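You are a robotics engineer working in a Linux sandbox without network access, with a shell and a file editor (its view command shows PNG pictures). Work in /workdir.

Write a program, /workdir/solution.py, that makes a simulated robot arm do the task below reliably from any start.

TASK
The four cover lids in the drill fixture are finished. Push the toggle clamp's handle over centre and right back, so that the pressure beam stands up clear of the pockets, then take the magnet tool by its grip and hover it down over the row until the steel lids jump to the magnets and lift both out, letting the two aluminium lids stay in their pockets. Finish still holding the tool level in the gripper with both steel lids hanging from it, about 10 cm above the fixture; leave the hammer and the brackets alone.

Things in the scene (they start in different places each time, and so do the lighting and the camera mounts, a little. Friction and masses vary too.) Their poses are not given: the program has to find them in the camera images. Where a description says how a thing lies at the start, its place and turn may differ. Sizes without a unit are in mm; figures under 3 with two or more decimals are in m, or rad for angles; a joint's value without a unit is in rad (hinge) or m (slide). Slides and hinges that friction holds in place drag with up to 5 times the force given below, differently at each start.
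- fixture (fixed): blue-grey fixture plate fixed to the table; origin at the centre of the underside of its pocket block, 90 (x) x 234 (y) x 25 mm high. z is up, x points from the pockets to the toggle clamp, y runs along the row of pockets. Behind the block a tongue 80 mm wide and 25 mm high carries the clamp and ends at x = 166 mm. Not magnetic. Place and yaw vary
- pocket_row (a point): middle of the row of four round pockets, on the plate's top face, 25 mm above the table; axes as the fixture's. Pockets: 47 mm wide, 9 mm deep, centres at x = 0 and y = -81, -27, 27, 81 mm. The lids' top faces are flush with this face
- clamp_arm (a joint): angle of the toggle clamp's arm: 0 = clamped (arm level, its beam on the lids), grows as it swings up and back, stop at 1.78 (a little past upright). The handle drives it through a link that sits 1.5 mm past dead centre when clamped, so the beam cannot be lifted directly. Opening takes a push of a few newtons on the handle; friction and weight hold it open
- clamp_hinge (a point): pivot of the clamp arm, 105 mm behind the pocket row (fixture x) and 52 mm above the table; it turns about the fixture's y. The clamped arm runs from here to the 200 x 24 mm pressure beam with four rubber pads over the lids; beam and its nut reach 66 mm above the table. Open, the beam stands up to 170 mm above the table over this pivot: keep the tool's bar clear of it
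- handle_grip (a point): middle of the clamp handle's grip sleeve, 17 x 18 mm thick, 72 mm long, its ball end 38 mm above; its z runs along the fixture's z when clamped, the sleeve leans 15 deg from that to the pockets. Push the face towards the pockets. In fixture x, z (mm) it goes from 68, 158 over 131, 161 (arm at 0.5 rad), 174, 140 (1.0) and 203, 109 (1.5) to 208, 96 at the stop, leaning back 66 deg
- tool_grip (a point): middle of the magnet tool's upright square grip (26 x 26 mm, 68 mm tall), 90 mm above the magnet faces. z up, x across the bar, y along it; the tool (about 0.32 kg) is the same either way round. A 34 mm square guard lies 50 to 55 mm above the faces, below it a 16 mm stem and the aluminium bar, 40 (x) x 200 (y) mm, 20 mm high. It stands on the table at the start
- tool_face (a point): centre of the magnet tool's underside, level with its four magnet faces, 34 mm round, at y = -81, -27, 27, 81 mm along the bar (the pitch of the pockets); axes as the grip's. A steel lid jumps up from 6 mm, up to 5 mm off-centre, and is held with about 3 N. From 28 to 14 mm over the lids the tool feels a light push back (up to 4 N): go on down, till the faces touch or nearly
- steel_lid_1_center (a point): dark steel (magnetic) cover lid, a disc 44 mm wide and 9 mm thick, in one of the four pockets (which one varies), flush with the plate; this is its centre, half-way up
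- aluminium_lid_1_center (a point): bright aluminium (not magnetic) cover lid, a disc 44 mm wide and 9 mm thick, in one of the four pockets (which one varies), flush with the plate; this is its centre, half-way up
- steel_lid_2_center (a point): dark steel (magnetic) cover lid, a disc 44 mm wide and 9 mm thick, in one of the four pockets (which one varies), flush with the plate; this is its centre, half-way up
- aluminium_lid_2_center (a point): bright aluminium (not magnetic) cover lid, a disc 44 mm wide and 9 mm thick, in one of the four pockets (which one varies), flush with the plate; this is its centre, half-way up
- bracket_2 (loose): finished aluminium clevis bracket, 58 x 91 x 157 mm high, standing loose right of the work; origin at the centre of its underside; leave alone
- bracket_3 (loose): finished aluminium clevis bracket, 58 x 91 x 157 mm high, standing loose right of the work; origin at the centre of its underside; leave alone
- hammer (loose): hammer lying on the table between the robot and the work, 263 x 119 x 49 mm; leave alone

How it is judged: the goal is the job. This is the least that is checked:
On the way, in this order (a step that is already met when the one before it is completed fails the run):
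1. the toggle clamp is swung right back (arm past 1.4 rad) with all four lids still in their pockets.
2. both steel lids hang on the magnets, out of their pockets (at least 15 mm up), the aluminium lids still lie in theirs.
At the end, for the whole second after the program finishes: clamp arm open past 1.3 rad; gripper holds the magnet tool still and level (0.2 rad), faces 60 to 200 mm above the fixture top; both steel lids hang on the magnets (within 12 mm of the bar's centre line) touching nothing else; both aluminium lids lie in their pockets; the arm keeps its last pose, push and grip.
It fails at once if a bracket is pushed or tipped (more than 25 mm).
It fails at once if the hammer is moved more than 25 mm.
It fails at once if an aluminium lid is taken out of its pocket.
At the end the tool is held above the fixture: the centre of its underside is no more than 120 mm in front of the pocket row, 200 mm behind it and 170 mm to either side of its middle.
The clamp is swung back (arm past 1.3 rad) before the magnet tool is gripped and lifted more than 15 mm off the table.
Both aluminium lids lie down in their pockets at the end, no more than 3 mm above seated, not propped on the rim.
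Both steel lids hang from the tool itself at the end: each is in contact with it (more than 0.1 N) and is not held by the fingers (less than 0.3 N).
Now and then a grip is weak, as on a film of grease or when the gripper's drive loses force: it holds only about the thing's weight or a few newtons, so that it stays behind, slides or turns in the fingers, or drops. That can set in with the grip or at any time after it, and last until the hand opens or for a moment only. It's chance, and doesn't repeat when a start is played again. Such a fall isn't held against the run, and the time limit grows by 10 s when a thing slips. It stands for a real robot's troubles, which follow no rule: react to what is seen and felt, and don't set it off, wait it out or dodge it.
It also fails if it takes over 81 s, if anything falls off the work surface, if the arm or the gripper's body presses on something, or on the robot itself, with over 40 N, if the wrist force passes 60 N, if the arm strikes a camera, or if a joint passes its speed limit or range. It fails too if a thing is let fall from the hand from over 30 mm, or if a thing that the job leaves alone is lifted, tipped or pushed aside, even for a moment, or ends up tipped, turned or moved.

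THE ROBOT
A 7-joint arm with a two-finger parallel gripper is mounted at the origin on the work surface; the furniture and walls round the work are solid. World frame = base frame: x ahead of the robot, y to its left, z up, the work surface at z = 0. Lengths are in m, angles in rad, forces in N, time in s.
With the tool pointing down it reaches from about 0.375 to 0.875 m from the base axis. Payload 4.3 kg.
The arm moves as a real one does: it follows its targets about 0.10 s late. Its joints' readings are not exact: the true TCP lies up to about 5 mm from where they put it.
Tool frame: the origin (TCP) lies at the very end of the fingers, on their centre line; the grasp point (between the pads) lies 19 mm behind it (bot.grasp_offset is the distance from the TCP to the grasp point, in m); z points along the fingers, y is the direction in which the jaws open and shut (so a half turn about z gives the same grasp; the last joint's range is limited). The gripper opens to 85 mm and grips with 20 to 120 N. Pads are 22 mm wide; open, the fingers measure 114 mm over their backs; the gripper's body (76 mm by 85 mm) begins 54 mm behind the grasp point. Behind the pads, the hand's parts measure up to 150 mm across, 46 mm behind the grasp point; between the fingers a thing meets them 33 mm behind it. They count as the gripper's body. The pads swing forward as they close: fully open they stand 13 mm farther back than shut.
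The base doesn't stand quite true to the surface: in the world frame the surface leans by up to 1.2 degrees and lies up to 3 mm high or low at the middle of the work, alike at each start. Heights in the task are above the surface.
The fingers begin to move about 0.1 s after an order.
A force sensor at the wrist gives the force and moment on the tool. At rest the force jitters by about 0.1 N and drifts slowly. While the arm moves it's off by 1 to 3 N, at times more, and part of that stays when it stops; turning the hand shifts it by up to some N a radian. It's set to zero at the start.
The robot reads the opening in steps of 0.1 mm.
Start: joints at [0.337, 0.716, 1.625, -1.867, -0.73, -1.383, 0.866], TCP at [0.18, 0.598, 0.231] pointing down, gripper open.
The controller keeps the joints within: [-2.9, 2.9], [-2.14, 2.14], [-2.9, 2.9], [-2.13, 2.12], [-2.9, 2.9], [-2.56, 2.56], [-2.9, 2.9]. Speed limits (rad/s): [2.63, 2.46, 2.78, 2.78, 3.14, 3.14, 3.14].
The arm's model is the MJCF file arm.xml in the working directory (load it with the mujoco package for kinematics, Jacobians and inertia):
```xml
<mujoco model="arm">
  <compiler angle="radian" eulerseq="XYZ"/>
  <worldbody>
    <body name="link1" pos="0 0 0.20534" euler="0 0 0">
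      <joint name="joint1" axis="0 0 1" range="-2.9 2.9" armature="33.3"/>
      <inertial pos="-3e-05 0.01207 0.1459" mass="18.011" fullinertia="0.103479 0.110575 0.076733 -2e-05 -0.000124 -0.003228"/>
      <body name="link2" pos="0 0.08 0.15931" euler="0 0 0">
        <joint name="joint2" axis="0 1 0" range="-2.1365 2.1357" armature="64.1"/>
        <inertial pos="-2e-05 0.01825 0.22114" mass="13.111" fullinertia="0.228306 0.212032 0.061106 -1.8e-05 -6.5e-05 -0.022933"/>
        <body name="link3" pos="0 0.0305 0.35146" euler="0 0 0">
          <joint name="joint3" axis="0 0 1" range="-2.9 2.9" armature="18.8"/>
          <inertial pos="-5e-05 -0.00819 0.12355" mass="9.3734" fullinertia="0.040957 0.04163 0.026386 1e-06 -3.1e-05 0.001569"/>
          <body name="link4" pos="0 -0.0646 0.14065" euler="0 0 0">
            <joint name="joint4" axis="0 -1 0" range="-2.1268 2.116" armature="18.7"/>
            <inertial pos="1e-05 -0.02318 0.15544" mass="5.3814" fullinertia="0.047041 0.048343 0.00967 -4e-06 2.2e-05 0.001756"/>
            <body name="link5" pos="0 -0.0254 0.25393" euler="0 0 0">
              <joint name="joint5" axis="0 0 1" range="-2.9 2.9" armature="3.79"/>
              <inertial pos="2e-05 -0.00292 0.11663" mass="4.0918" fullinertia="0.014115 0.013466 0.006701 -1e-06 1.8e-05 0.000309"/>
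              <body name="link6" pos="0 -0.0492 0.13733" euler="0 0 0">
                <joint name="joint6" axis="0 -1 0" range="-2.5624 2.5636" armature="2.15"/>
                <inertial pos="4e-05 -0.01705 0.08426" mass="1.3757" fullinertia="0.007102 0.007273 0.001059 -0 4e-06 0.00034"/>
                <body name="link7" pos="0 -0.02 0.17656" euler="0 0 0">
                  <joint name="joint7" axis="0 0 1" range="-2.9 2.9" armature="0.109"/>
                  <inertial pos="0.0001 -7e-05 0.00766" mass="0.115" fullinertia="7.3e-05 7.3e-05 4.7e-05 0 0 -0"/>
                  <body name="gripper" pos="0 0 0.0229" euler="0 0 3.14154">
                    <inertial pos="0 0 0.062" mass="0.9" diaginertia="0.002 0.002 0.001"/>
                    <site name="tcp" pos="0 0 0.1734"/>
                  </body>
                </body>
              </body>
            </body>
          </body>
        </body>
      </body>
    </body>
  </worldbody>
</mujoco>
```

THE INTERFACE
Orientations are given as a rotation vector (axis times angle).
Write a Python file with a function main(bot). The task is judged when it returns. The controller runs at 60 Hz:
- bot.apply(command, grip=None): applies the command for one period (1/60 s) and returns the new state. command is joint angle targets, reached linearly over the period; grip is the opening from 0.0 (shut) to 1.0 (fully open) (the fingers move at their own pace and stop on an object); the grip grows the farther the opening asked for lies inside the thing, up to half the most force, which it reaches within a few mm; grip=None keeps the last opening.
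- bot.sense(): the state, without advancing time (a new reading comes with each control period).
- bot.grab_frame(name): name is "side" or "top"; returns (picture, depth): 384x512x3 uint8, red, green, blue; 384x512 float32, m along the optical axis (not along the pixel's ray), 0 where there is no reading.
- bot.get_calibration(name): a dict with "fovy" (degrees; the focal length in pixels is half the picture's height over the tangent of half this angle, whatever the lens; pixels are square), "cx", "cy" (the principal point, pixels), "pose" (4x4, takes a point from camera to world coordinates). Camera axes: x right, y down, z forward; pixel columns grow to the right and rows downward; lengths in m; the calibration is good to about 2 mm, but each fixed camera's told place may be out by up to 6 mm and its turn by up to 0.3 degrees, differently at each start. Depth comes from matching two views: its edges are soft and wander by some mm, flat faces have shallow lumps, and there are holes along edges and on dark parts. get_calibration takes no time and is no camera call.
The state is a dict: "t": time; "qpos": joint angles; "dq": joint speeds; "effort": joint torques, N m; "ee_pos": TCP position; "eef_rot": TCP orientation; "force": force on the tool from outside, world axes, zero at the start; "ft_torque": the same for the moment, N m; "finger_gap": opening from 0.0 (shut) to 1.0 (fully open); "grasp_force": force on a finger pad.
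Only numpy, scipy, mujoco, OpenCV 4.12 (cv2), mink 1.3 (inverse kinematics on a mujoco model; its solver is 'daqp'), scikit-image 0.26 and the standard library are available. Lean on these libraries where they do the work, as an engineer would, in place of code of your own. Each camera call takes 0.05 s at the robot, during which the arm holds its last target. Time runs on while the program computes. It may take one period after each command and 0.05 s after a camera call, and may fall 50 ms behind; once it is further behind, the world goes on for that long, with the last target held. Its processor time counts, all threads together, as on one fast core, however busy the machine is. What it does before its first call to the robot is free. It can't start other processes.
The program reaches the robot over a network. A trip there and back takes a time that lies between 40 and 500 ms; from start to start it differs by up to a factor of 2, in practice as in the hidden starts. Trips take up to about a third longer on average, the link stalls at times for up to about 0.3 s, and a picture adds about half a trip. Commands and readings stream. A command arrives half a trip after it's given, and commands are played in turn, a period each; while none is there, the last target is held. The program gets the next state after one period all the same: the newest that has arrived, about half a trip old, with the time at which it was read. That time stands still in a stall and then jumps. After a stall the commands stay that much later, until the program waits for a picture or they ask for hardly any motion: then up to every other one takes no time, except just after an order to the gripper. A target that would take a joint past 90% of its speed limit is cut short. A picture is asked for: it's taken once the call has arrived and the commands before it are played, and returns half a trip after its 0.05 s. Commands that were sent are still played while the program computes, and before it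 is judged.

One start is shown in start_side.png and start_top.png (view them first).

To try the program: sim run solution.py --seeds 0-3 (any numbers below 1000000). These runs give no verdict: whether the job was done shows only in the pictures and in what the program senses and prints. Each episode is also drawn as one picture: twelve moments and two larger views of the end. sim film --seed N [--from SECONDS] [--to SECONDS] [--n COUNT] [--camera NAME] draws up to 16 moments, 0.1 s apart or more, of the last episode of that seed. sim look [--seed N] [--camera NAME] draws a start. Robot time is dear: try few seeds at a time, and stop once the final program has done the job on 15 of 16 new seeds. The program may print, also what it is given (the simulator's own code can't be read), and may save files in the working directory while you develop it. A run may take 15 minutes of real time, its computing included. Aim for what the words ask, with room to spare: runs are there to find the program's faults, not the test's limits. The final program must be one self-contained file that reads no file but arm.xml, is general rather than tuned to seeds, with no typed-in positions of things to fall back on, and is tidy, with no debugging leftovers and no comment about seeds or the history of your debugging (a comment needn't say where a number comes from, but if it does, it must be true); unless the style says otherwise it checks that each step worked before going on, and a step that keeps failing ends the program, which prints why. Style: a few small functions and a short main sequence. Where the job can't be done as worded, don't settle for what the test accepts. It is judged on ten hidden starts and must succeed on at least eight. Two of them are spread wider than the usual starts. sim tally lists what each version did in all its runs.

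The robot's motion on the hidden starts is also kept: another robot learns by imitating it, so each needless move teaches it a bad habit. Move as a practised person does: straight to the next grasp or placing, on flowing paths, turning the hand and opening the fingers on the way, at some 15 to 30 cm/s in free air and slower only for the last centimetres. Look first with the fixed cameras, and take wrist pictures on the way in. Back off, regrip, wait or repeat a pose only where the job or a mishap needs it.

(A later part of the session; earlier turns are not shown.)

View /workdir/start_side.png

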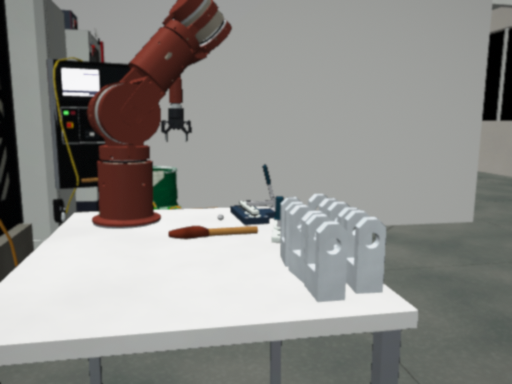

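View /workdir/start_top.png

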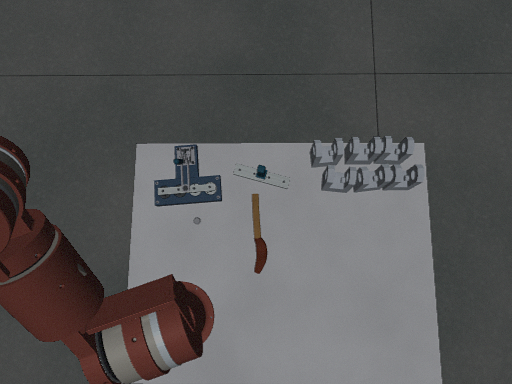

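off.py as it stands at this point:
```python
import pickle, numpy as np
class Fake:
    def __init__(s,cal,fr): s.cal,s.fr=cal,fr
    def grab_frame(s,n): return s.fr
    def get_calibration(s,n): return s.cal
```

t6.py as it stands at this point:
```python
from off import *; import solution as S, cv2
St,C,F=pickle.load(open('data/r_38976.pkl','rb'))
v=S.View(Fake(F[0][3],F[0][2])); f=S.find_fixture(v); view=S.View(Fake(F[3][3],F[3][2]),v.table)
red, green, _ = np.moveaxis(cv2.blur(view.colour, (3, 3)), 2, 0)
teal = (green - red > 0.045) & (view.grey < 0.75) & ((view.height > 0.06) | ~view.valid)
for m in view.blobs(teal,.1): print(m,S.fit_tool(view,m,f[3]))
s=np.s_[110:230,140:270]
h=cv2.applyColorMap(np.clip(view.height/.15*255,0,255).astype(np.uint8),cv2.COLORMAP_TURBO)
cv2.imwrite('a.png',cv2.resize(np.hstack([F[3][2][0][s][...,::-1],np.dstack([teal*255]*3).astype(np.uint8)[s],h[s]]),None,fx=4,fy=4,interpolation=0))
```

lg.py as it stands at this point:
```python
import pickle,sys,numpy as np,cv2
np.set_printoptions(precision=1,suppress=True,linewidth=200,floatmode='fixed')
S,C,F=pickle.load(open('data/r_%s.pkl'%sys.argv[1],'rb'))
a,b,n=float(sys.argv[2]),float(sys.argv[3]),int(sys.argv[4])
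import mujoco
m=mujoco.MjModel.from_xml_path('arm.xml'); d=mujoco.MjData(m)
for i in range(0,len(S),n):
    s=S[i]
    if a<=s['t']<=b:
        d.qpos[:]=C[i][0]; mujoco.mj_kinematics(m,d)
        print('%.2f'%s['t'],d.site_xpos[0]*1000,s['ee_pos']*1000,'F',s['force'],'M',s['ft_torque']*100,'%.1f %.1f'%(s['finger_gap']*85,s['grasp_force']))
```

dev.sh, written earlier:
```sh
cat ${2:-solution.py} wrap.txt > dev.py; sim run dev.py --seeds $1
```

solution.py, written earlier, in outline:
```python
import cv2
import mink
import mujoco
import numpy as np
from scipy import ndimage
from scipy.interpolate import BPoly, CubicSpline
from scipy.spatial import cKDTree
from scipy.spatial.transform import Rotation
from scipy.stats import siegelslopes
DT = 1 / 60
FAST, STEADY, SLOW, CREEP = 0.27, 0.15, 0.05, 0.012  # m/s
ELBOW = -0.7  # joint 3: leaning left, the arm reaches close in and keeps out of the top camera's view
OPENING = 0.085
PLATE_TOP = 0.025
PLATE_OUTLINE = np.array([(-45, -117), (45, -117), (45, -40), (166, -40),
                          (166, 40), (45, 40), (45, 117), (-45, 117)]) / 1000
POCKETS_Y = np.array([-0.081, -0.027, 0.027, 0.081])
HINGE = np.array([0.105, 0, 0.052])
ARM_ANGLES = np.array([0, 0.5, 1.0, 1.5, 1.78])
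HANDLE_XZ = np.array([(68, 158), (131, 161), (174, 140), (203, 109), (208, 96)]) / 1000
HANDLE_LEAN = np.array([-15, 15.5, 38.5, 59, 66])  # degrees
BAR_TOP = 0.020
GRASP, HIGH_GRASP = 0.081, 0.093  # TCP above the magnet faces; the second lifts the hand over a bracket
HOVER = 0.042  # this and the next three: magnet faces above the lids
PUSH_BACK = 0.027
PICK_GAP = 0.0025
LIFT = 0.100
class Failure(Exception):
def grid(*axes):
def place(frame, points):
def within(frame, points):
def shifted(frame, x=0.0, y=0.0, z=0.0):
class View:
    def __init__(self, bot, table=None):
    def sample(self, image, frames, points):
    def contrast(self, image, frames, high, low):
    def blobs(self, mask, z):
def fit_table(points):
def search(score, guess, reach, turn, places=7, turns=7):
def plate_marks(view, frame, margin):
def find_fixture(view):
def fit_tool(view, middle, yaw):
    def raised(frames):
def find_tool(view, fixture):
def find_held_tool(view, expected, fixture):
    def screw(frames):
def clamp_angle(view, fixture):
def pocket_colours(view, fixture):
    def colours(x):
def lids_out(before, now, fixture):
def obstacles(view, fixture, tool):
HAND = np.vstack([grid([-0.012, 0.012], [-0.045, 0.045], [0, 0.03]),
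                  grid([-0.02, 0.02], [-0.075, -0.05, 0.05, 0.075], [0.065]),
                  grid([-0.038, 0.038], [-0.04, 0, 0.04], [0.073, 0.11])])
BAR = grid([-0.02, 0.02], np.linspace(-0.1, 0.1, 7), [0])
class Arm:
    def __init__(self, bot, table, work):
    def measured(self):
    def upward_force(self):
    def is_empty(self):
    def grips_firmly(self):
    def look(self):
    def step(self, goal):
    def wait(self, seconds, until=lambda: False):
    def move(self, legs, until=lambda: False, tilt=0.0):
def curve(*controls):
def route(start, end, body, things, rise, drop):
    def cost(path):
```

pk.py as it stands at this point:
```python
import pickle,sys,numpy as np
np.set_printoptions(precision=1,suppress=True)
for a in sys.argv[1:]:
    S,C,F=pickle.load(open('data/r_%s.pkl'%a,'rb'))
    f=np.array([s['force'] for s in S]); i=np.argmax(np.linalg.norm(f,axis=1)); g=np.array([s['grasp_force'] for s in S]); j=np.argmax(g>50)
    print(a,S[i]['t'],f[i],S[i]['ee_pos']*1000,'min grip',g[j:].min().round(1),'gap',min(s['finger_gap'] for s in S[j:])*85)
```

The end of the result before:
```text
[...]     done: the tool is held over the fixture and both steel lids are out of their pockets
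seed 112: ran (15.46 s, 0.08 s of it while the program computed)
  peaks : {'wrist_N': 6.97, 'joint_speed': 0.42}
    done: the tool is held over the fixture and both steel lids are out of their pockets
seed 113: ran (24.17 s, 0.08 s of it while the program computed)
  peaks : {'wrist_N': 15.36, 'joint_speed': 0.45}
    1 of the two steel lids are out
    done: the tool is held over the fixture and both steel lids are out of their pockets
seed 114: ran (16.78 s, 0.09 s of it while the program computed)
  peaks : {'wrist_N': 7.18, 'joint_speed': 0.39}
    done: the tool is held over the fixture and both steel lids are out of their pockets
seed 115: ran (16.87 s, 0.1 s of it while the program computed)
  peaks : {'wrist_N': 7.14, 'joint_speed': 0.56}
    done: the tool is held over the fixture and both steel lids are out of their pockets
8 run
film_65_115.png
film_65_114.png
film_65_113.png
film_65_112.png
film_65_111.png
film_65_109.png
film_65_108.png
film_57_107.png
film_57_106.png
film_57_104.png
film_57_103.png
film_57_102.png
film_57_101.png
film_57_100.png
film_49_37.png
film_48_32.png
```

```bash
cd /workdir; f(){ grep -v 'drawn\|printed\|1 run\|clamp_a' | sed 's/(forces smoothed.*limit)//'; }; for s in 105 110 113; do sh dev.sh $s | f; done | tee out.txt
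cat > t6.py <<'E'
from off import *; import solution as S, cv2, sys
rows=[]
for a in sys.argv[1:]:
  St,C,F=pickle.load(open('data/r_%s.pkl'%a,'rb'))
  view=S.View(Fake(F[0][3],F[0][2])); f=S.find_fixture(view)
  red, green, _ = np.moveaxis(cv2.blur(view.colour, (3, 3)), 2, 0)
  teal = (green - red > 0.045) & (view.grey < 0.75) & ((view.height > 0.06) | ~view.valid)
  for m in view.blobs(teal,.1): print(a,m,S.fit_tool(view,m,f[3]))
  s=np.s_[120:230,230:370]
  h=cv2.applyColorMap(np.clip(view.height/.15*255,0,255).astype(np.uint8),cv2.COLORMAP_TURBO)
  rows.append(cv2.resize(np.hstack([F[0][2][0][s][...,::-1],np.dstack([teal*255]*3).astype(np.uint8)[s],h[s]]),None,fx=4,fy=4,interpolation=0))
cv2.imwrite('a.png',np.vstack(rows))
E
python t6.py $(grep ' log ' out.txt | awk '{print $2}' | head -2)
```

View /workdir/a.png

```text
seed 105: ran (1.8 s, 0.06 s of it while the program computed)
  peaks : {'wrist_N': 0.05, 'joint_speed': 0.0}
    log 63009
       find_fixture [0.4273 0.0602 0.     0.0012]
    stopped: the magnet tool is not to be seen standing upright
seed 110: ran (1.88 s, 0.06 s of it while the program computed)
  peaks : {'wrist_N': 0.05, 'joint_speed': 0.0}
    log 00483
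       find_fixture [ 0.4293 -0.019   0.      0.005 ]
    stopped: the magnet tool is not to be seen standing upright
seed 113: ran (24.37 s, 0.09 s of it while the program computed)
  peaks : {'wrist_N': 7.47, 'joint_speed': 0.45}
    log 14730
       find_fixture [0.4371 0.0243 0.     0.0283]
       find_tool (array([ 0.5115, -0.2941,  0.    , -0.482 ]), 0.0)
       find_held_tool [1.6, 2.5, 67.2, 'dyaw', 0.009, 'yaw', 0.009, 'slid', 0.0]
       lower (0.0907, 12.9333)
       find_held_tool [3.7, 0.9, 125.6, 'dyaw', 0.013, 'yaw', 0.004, 'slid', 0.0]
    0 of the two steel lids are out
       lower (0.0912, 17.0167)
       find_held_tool [0.2, 0.1, 125.1, 'dyaw', 0.01, 'yaw', -0.004, 'slid', 0.0]
    0 of the two steel lids are out
       lower (0.088, 21.0833)
       find_held_tool [0.0, -0.6, 125.1, 'dyaw', 0.01, 'yaw', -0.001, 'slid', 0.0]
    done: the tool is held over the fixture and both steel lids are out of their pockets
63009 [ 0.45692575 -0.37594604] (array([ 0.45898825, -0.37519604,  0.        , -0.35650316]), 0.0, np.float32(0.51827544))
63009 [0.51418118 0.08015983] (array([0.50268101, 0.0633417 , 0.01480312, 1.24786801]), np.float64(0.0957570104444709), np.float32(0.17963426))
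00483 [ 0.56125498 -0.32991931] (array([ 0.54262998, -0.32710681,  0.        ,  0.05170415]), 0.0, np.float32(0.16672999))
00483 [ 0.51478379 -0.00165823] (array([ 0.50731888, -0.02355974,  0.02601997, -1.66620071]), 0.0, np.float32(0.11134249))
```

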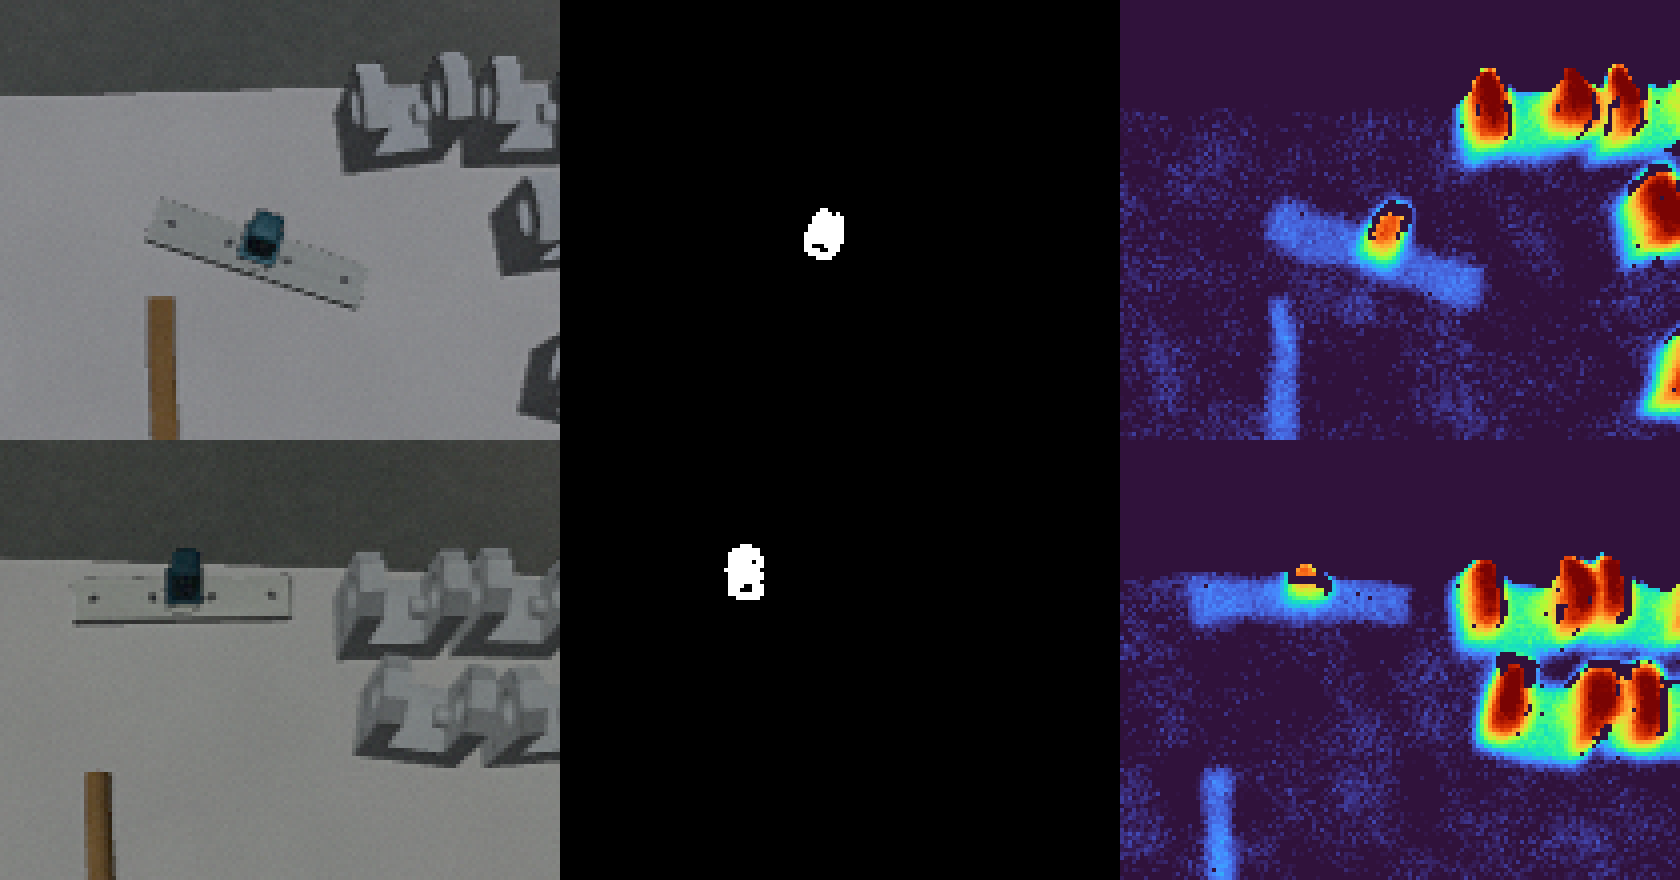

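```bash
cd /workdir; python lg.py 14730 11.3 13.2 2 | cut -c1-110; echo; python lg.py 14730 15.3 17.2 3| cut -c1-110; echo; python lg.py 14730 19.4 21.3 3| cut -c1-110
```

```text
11.32 [439.4  22.5 151.8] [437.2  21.8 155.5] F [-0.7  1.3 -4.3] M [13.6  4.3 -1.0] 25.2 59.3
11.37 [439.4  22.5 151.8] [437.2  23.2 154.8] F [-0.2  0.5 -4.3] M [9.5 1.3 0.6] 25.2 59.3
11.39 [439.4  22.5 151.8] [437.3  23.5 154.3] F [-0.5  0.3 -4.6] M [11.7  2.3 -1.3] 25.2 59.3
11.43 [439.4  22.5 151.8] [437.8  23.6 153.6] F [ 0.2 -0.4 -4.5] M [6.6 1.1 1.2] 25.2 59.3
11.70 [439.4  22.5 151.7] [438.9  22.0 152.0] F [-0.1 -0.6 -4.4] M [-0.1 -2.6  0.1] 25.2 59.3
11.72 [439.3  22.4 151.4] [439.0  22.0 152.0] F [-0.1 -0.6 -4.4] M [ 0.2 -1.8  0.3] 25.2 59.3
11.76 [439.2  22.3 150.9] [439.1  21.9 152.0] F [-0.2 -0.6 -4.5] M [-0.8 -0.5 -1.0] 25.2 59.3
11.78 [439.1  22.2 150.3] [439.1  21.9 152.0] F [-0.0 -0.6 -4.5] M [-2.0 -2.4  0.4] 25.2 59.3
11.82 [439.0  22.0 149.5] [439.2  21.9 152.0] F [-0.0 -0.7 -4.3] M [-1.5 -1.2  0.3] 25.2 59.3
11.85 [438.8  21.8 148.6] [439.2  21.9 152.0] F [ 0.0 -0.7 -4.4] M [-3.3 -1.7 -0.3] 25.2 59.3
11.90 [438.7  21.6 147.4] [439.3  22.0 151.9] F [-0.1 -0.5 -4.3] M [-1.2 -0.3  2.7] 25.2 59.3
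11.93 [438.5  21.4 146.2] [439.4  22.0 151.9] F [-0.2 -0.4 -4.3] M [-0.1 -1.2  1.1] 25.2 59.3
11.96 [438.3  21.1 144.7] [439.7  22.1 151.7] F [-0.4 -0.2 -4.3] M [-0.5 -0.1  1.9] 25.2 59.3
11.99 [438.1  20.9 143.1] [440.0  22.2 151.4] F [-0.3 -0.3 -4.4] M [1.0 0.9 1.0] 25.2 59.3
12.03 [437.9  20.7 141.4] [440.4  22.2 151.0] F [-0.3 -0.3 -4.4] M [-0.5 -1.5 -0.4] 25.2 59.3
12.05 [437.7  20.5 139.7] [440.8  22.2 150.5] F [-0.4 -0.6 -3.8] M [-2.7  0.0  0.6] 25.2 59.3
12.09 [437.5  20.3 138.1] [441.5  22.2 149.5] F [-0.4 -0.4 -4.2] M [ 0.3 -0.7 -1.2] 25.2 59.3
12.11 [437.4  20.1 136.4] [441.7  22.2 149.0] F [-0.7 -0.7 -4.2] M [-0.8  2.2 -0.9] 25.2 59.3
12.14 [437.2  20.0 134.7] [442.3  22.1 147.9] F [-0.5 -0.4 -4.3] M [ 2.0 -4.4 -1.9] 25.2 59.3
12.20 [437.1  19.9 133.1] [442.7  21.7 145.3] F [ 0.3 -0.2 -4.0] M [ 1.3 -7.6 -1.3] 25.2 59.3
12.22 [437.1  19.9 131.4] [442.5  21.5 144.0] F [ 0.9 -0.2 -4.4] M [-0.3 -6.7 -0.6] 25.2 59.3
12.26 [437.0  19.9 129.7] [441.8  21.1 142.0] F [-2.3 -1.2 -1.3] M [-18.7  67.6  -3.1] 25.2 59.6
12.30 [437.0  19.9 128.1] [440.5  20.6 139.3] F [-0.9 -1.1 -2.0] M [-17.4  42.4  -8.5] 25.2 59.5
12.32 [437.0  19.9 126.5] [440.0  20.4 138.3] F [-0.6 -0.8 -0.9] M [ -1.0  16.8 -11.3] 25.2 59.6
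12.34 [436.9  20.0 125.1] [439.2  20.2 136.7] F [ 0.7 -0.9  1.7] M [  0.7 -17.7  -0.7] 25.2 60.1
12.38 [436.9  20.0 124.0] [438.3  19.9 134.7] F [ 0.8 -0.6 -0.3] M [  6.7 -28.3  -0.8] 25.2 60.0
12.43 [436.9  20.0 123.0] [437.4  19.5 131.6] F [ 1.1 -0.6  1.2] M [  1.6 -42.1  -1.1] 25.2 60.0
12.46 [436.9  20.0 122.2] [437.2  19.5 130.4] F [ 1.3 -0.4  0.4] M [ -2.5 -41.6   1.7] 25.2 60.0
12.49 [436.9  20.0 121.6] [437.2  19.5 128.9] F [ 1.6 -0.9  2.4] M [ -5.3 -42.1   2.5] 25.2 60.1
12.53 [436.9  20.0 121.0] [437.3  19.6 127.0] F [ 1.9 -0.8  1.0] M [ -3.7 -41.2   1.8] 25.2 60.1
12.54 [436.9  20.0 120.5] [437.3  19.7 126.7] F [ 1.6 -0.5  0.8] M [ -7.8 -38.4   1.0] 25.2 60.0
12.60 [436.9  20.0 120.1] [437.4  19.9 124.3] F [ 1.5 -0.2 -1.2] M [ -3.6 -39.3  -0.0] 25.2 59.9
12.62 [436.9  20.0 119.8] [437.4  19.9 123.5] F [ 1.6 -0.6 -1.6] M [ -1.4 -34.8   1.2] 25.2 59.9
12.66 [436.9  20.0 119.5] [437.2  19.9 122.5] F [ 1.4 -0.7 -1.8] M [ -1.8 -26.2   0.9] 25.2 59.8
12.70 [436.8  20.0 119.3] [437.0  19.9 121.6] F [ 1.1 -0.5 -2.5] M [ -1.1 -21.4   0.5] 25.2 59.8
12.73 [436.8  20.0 119.1] [436.8  19.9 120.9] F [ 0.6 -0.2 -2.6] M [ -3.5 -19.2  -1.0] 25.2 59.7
12.76 [436.8  20.0 119.0] [436.8  19.9 120.6] F [ 0.6  0.0 -2.9] M [ -4.2 -16.6   0.5] 25.2 59.7
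12.77 [436.8  20.0 119.0] [436.7  19.9 120.5] F [ 0.5 -0.1 -2.8] M [ -5.6 -15.5  -0.8] 25.2 59.7
12.80 [436.8  20.0 119.0] [436.7  19.9 120.1] F [ 0.5 -0.1 -3.3] M [ -6.8 -14.8   2.3] 25.2 59.6
12.86 [436.8  20.0 119.0] [436.7  20.0 119.7] F [ 0.5 -0.4 -3.3] M [-11.4 -11.4  -0.2] 25.2 59.5
12.89 [436.8  20.0 119.0] [436.8  20.1 119.5] F [ 0.4 -0.2 -3.6] M [-10.5  -8.9   0.9] 25.2 59.5
12.93 [436.8  20.0 119.0] [436.9  20.1 119.4] F [ 0.2 -0.4 -3.9] M [-9.2 -8.5  1.8] 25.2 59.5
12.95 [436.8  20.0 119.0] [436.9  20.1 119.3] F [ 0.3 -0.4 -4.1] M [-10.4  -6.4   1.6] 25.2 59.5
12.97 [436.8  20.0 119.0] [436.9  20.2 119.3] F [ 0.3 -0.2 -4.4] M [-5.6 -9.0  1.3] 25.2 59.5
12.97 [436.8  20.0 119.0] [436.9  20.2 119.3] F [ 0.3 -0.2 -4.4] M [-5.6 -9.0  1.3] 25.2 59.5
12.97 [436.8  20.0 119.1] [436.9  20.2 119.3] F [ 0.3 -0.2 -4.4] M [-5.6 -9.0  1.3] 25.2 59.5
12.97 [436.8  20.0 119.2] [436.9  20.2 119.3] F [ 0.3 -0.2 -4.4] M [-5.6 -9.0  1.3] 25.2 59.5
12.97 [436.9  20.0 119.5] [436.9  20.2 119.3] F [ 0.3 -0.2 -4.4] M [-5.6 -9.0  1.3] 25.2 59.5
12.97 [436.9  20.0 120.0] [436.9  20.2 119.3] F [ 0.3 -0.2 -4.4] M [-5.6 -9.0  1.3] 25.2 59.5
12.97 [436.9  20.0 120.7] [436.9  20.2 119.3] F [ 0.3 -0.2 -4.4] M [-5.6 -9.0  1.3] 25.2 59.5
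12.97 [436.9  20.0 121.7] [436.9  20.2 119.3] F [ 0.3 -0.2 -4.4] M [-5.6 -9.0  1.3] 25.2 59.5

15.33 [435.1  18.4 190.3] [437.2  18.9 207.4] F [ 0.3 -0.5 -4.5] M [-1.2 -1.9 -2.0] 25.2 59.6
15.38 [435.0  18.5 185.7] [436.2  19.3 204.5] F [ 0.1 -0.4 -4.3] M [0.6 0.6 1.0] 25.2 59.6
15.43 [434.9  18.5 180.8] [435.1  19.7 200.3] F [-0.2 -0.6 -4.0] M [-2.1  1.7 -0.1] 25.2 59.6
15.47 [434.9  18.6 176.3] [434.6  19.8 197.1] F [-0.3  0.2 -4.2] M [-0.7  0.4  0.6] 25.2 59.6
15.52 [434.8  18.6 172.3] [434.5  19.9 193.7] F [-0.1 -1.4 -4.6] M [1.4 2.9 0.9] 25.2 59.6
15.58 [434.7  18.7 168.8] [434.7  19.9 187.9] F [ 0.2 -1.0 -3.9] M [-0.1 -1.1  2.2] 25.2 59.6
15.62 [434.7  18.7 165.6] [434.8  19.8 184.7] F [ 0.1 -0.7 -4.3] M [ 2.4 -2.2 -0.5] 25.2 59.6
15.68 [434.6  18.8 162.8] [434.9  19.6 178.1] F [ 0.1 -0.7 -4.6] M [-0.2 -2.9  1.2] 25.2 59.6
15.72 [434.6  18.8 160.2] [434.6  19.4 174.1] F [-0.6 -0.1 -4.8] M [-0.4 -3.0 -1.2] 25.2 59.6
15.78 [434.6  18.8 157.7] [434.2  19.0 169.2] F [-0.5 -0.7 -5.1] M [-2.6 -1.2  0.4] 25.2 59.6
15.82 [434.5  18.8 155.2] [433.9  18.7 166.2] F [-0.2 -0.6 -4.6] M [-3.6 -1.4  2.5] 25.2 59.6
15.87 [434.5  18.9 152.7] [433.8  18.6 163.6] F [ 0.2 -0.5 -4.6] M [-0.8  0.3 -2.0] 25.2 59.6
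15.92 [434.5  18.9 150.2] [433.9  18.6 161.0] F [-0.1 -0.2 -4.3] M [-2.3 -0.1  0.1] 25.2 59.6
15.97 [434.4  18.9 147.7] [434.2  18.7 158.5] F [-0.0 -0.4 -4.1] M [-1.7 -2.8  1.1] 25.2 59.6
16.02 [434.4  19.0 145.2] [434.6  19.0 156.5] F [ 0.1 -0.4 -3.1] M [-5.2 -1.5  2.1] 25.2 59.6
16.08 [434.3  19.0 142.7] [434.8  19.3 154.0] F [ 0.6 -0.5 -4.0] M [-0.1 -2.0  1.6] 25.2 59.6
16.12 [434.3  19.0 140.2] [434.9  19.4 152.2] F [ 0.2 -0.6 -3.9] M [-0.2 -2.8  0.6] 25.2 59.6
16.18 [434.3  19.1 137.7] [434.9  19.5 149.7] F [ 0.1 -0.1 -4.7] M [ 0.5 -2.7 -0.2] 25.2 59.6
16.23 [434.2  19.1 135.2] [434.7  19.5 146.7] F [-0.2 -0.5 -4.2] M [-0.4 -0.1 -1.6] 25.2 59.6
16.27 [434.2  19.1 132.7] [434.6  19.5 144.5] F [-0.3 -0.2 -4.4] M [ 0.4 -1.2  0.4] 25.2 59.6
16.32 [434.1  19.1 130.2] [434.5  19.4 141.8] F [ 2.1 -1.3 -2.6] M [-17.0 -54.6  -1.2] 25.2 59.8
16.38 [434.1  19.2 127.7] [434.6  19.3 139.2] F [ 2.1 -0.4 -2.3] M [ -1.3 -65.7  -0.7] 25.2 59.9
16.43 [434.1  19.2 125.6] [434.7  19.3 136.6] F [ 2.6 -0.6 -0.8] M [  5.3 -72.5   1.1] 25.2 60.0
16.48 [434.0  19.2 124.0] [434.6  19.3 134.1] F [ 2.0 -0.4 -0.8] M [ -3.0 -43.5  -2.3] 25.2 60.1
16.52 [434.0  19.2 122.7] [434.4  19.4 131.6] F [ 1.3 -0.5  0.7] M [  0.2 -42.2  -0.8] 25.2 60.2
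16.57 [434.0  19.2 121.8] [434.3  19.4 129.5] F [ 1.5 -0.2  2.2] M [  4.8 -45.3  -1.4] 25.2 60.2
16.62 [434.0  19.3 121.0] [434.2  19.4 127.1] F [ 1.9 -0.5  0.7] M [  2.5 -45.9   1.1] 25.2 60.2
16.68 [434.0  19.3 120.4] [434.0  19.4 124.6] F [ 2.0 -0.2 -0.6] M [  4.4 -50.3   0.4] 25.2 60.2
16.73 [434.0  19.3 120.0] [433.7  19.4 122.6] F [ 1.9 -0.3 -1.9] M [  0.6 -54.6  -1.4] 25.2 60.1
16.78 [434.0  19.3 119.7] [433.6  19.3 121.4] F [ 2.0 -0.4 -3.1] M [  1.4 -53.8  -1.0] 25.2 60.0
16.82 [434.0  19.3 119.5] [433.6  19.3 120.8] F [ 2.0 -0.5 -3.4] M [ -1.0 -51.5  -2.7] 25.2 59.9
16.88 [434.0  19.3 119.5] [433.7  19.3 120.3] F [ 1.7 -0.7 -3.7] M [ -7.1 -51.2   0.1] 25.2 59.8
16.90 [434.0  19.3 119.5] [433.8  19.4 120.1] F [ 1.8 -0.6 -3.7] M [ -7.2 -49.4   0.0] 25.2 59.8
16.98 [434.0  19.3 119.5] [434.0  19.6 119.8] F [ 1.5 -0.7 -3.9] M [-15.5 -43.6  -0.7] 25.2 59.6
17.03 [434.0  19.3 119.5] [434.1  19.7 119.7] F [ 1.2 -0.9 -4.0] M [-16.7 -40.1  -3.5] 25.2 59.6
17.07 [434.0  19.3 119.5] [434.1  19.7 119.6] F [ 1.4 -0.9 -4.0] M [-19.5 -41.5  -1.1] 25.2 59.6
17.12 [434.0  19.3 119.6] [434.1  19.7 119.6] F [ 1.3 -0.8 -4.2] M [-15.5 -42.2  -2.9] 25.2 59.6
17.18 [434.0  19.3 119.8] [434.1  19.7 119.6] F [ 1.3 -0.7 -4.2] M [-12.0 -40.5  -2.8] 25.2 59.6
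17.20 [434.0  19.3 120.5] [434.1  19.7 119.6] F [ 1.3 -0.7 -4.1] M [-12.9 -40.6  -2.5] 25.2 59.6

19.41 [435.2  18.6 181.2] [436.4  20.1 205.1] F [-0.3 -0.2 -4.2] M [ 0.6 -1.7 -2.0] 25.2 59.6
19.43 [435.2  18.7 176.8] [436.0  20.1 203.3] F [-0.8  0.5 -4.7] M [ 1.6  1.3 -1.0] 25.2 59.6
19.50 [435.1  18.7 172.8] [435.2  20.0 198.2] F [-0.5 -0.5 -4.2] M [-0.2 -0.4  1.5] 25.2 59.6
19.57 [435.1  18.8 169.2] [435.0  19.7 192.6] F [-0.7 -0.4 -4.3] M [ 0.5 -0.7 -2.9] 25.2 59.6
19.61 [435.0  18.8 166.0] [435.1  19.5 188.9] F [-0.7 -0.3 -3.9] M [ 0.2 -1.7 -1.0] 25.2 59.6
19.65 [435.0  18.9 163.2] [435.2  19.3 185.0] F [-0.1 -0.9 -4.5] M [ 0.2 -2.1 -2.0] 25.2 59.6
19.71 [434.9  18.9 160.7] [435.1  19.1 179.3] F [ 0.8 -0.3 -4.4] M [ 0.6 -3.7 -1.3] 25.2 59.6
19.77 [434.9  18.9 158.2] [434.8  18.8 173.9] F [ 0.2 -0.3 -4.2] M [-1.8 -3.4  0.2] 25.2 59.6
19.82 [434.8  19.0 155.7] [434.4  18.6 169.8] F [-0.1 -0.6 -4.8] M [-1.6 -0.5  0.7] 25.2 59.6
19.86 [434.8  19.0 153.2] [434.2  18.4 166.8] F [-0.2  0.0 -4.8] M [-1.5 -1.3 -1.3] 25.2 59.6
19.90 [434.8  19.0 150.7] [434.1  18.4 164.3] F [-0.4 -0.3 -5.1] M [-1.8  0.1 -0.2] 25.2 59.6
19.95 [434.7  19.0 148.2] [434.3  18.4 161.7] F [-0.0 -0.1 -4.7] M [-4.5 -0.7 -0.6] 25.2 59.6
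20.02 [434.7  19.1 145.7] [434.7  18.7 158.8] F [-0.2 -0.4 -4.5] M [-2.7 -1.6 -1.7] 25.2 59.6
20.06 [434.7  19.1 143.2] [434.9  18.9 157.1] F [ 0.4 -0.2 -4.3] M [-1.7 -2.3 -1.5] 25.2 59.6
20.11 [434.6  19.1 140.7] [435.1  19.1 155.0] F [-0.0 -0.1 -4.2] M [-2.3 -2.6 -0.3] 25.2 59.6
20.16 [434.6  19.2 138.2] [435.2  19.3 152.7] F [-0.2 -0.7 -4.2] M [-1.2 -2.3 -0.3] 25.2 59.6
20.22 [434.5  19.2 135.7] [435.2  19.3 149.8] F [ 0.1 -0.1 -4.9] M [-0.6 -2.3 -0.4] 25.2 59.6
20.27 [434.5  19.2 133.2] [435.0  19.3 147.2] F [-0.2 -0.4 -4.5] M [ 1.3 -1.5 -1.6] 25.2 59.6
20.32 [434.5  19.3 130.7] [434.8  19.3 144.6] F [-0.3 -0.3 -4.0] M [-1.6 -2.0  0.9] 25.2 59.6
20.36 [434.4  19.3 128.2] [434.7  19.2 142.3] F [-0.4 -0.9 -3.5] M [ 5.0 -8.0 -7.6] 25.2 59.7
20.42 [434.4  19.3 125.8] [434.8  19.2 139.3] F [ 2.2 -0.2 -1.5] M [ -1.6 -80.4  -0.7] 25.2 59.9
20.45 [434.3  19.3 123.4] [434.9  19.2 137.6] F [ 2.5 -0.1 -1.5] M [  4.7 -74.6  -2.3] 25.2 59.9
20.51 [434.3  19.4 121.6] [435.0  19.2 134.7] F [ 0.7 -0.7 -0.5] M [ -2.3 -33.6  -1.2] 25.2 60.1
20.56 [434.3  19.4 120.1] [434.8  19.2 132.2] F [ 1.6 -0.8  1.4] M [ -4.9 -36.4  -1.5] 25.2 60.3
20.61 [434.3  19.4 119.0] [434.6  19.3 129.7] F [ 1.8 -0.5  1.0] M [  7.8 -35.5  -1.3] 25.2 60.3
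20.66 [434.3  19.4 118.2] [434.5  19.3 127.2] F [ 1.9 -0.4  0.5] M [  0.8 -39.2  -1.9] 25.2 60.3
20.72 [434.3  19.4 117.5] [434.4  19.3 124.4] F [ 1.6 -0.5 -1.1] M [ -0.8 -39.0  -2.5] 25.2 60.2
20.76 [434.2  19.4 117.0] [434.3  19.3 122.5] F [ 1.2 -0.4 -2.3] M [  1.1 -41.7  -3.6] 25.2 60.1
20.81 [434.2  19.4 116.6] [434.1  19.3 120.6] F [ 1.4 -0.4 -3.5] M [  2.8 -45.0  -2.6] 25.2 60.0
20.86 [434.2  19.4 116.3] [433.9  19.2 119.1] F [ 1.4 -0.4 -4.4] M [ -0.8 -43.1  -1.8] 25.2 59.8
20.92 [434.2  19.4 116.2] [433.8  19.2 117.9] F [ 0.7 -0.7 -5.7] M [ -4.4 -16.3   5.3] 25.2 59.6
20.96 [434.2  19.4 116.2] [433.7  19.2 117.4] F [ 0.2 -0.5 -6.7] M [-2.9 -2.9  2.7] 25.2 59.5
21.00 [434.2  19.4 116.2] [433.8  19.3 117.0] F [ 2.4 -0.3 -6.4] M [  5.0 -66.5   5.6] 25.2 59.4
21.04 [434.2  19.4 116.2] [434.0  19.4 116.8] F [ 1.0 -0.5 -6.0] M [ -5.3 -20.0   2.6] 25.2 59.4
21.12 [434.2  19.4 116.2] [434.3  19.6 116.6] F [ 0.8 -0.5 -6.0] M [ -4.1 -13.3  -3.0] 25.2 59.4
21.16 [434.2  19.4 116.2] [434.3  19.6 116.5] F [ 0.4 -0.3 -6.0] M [ -3.0 -11.8  -0.7] 25.2 59.4
21.21 [434.2  19.4 116.4] [434.3  19.6 116.5] F [ 0.5 -0.5 -6.0] M [ -3.9 -12.9  -2.7] 25.2 59.4
21.25 [434.2  19.4 116.8] [434.3  19.6 116.5] F [ 0.5 -0.5 -5.9] M [ -2.6 -12.4  -1.4] 25.2 59.4
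```

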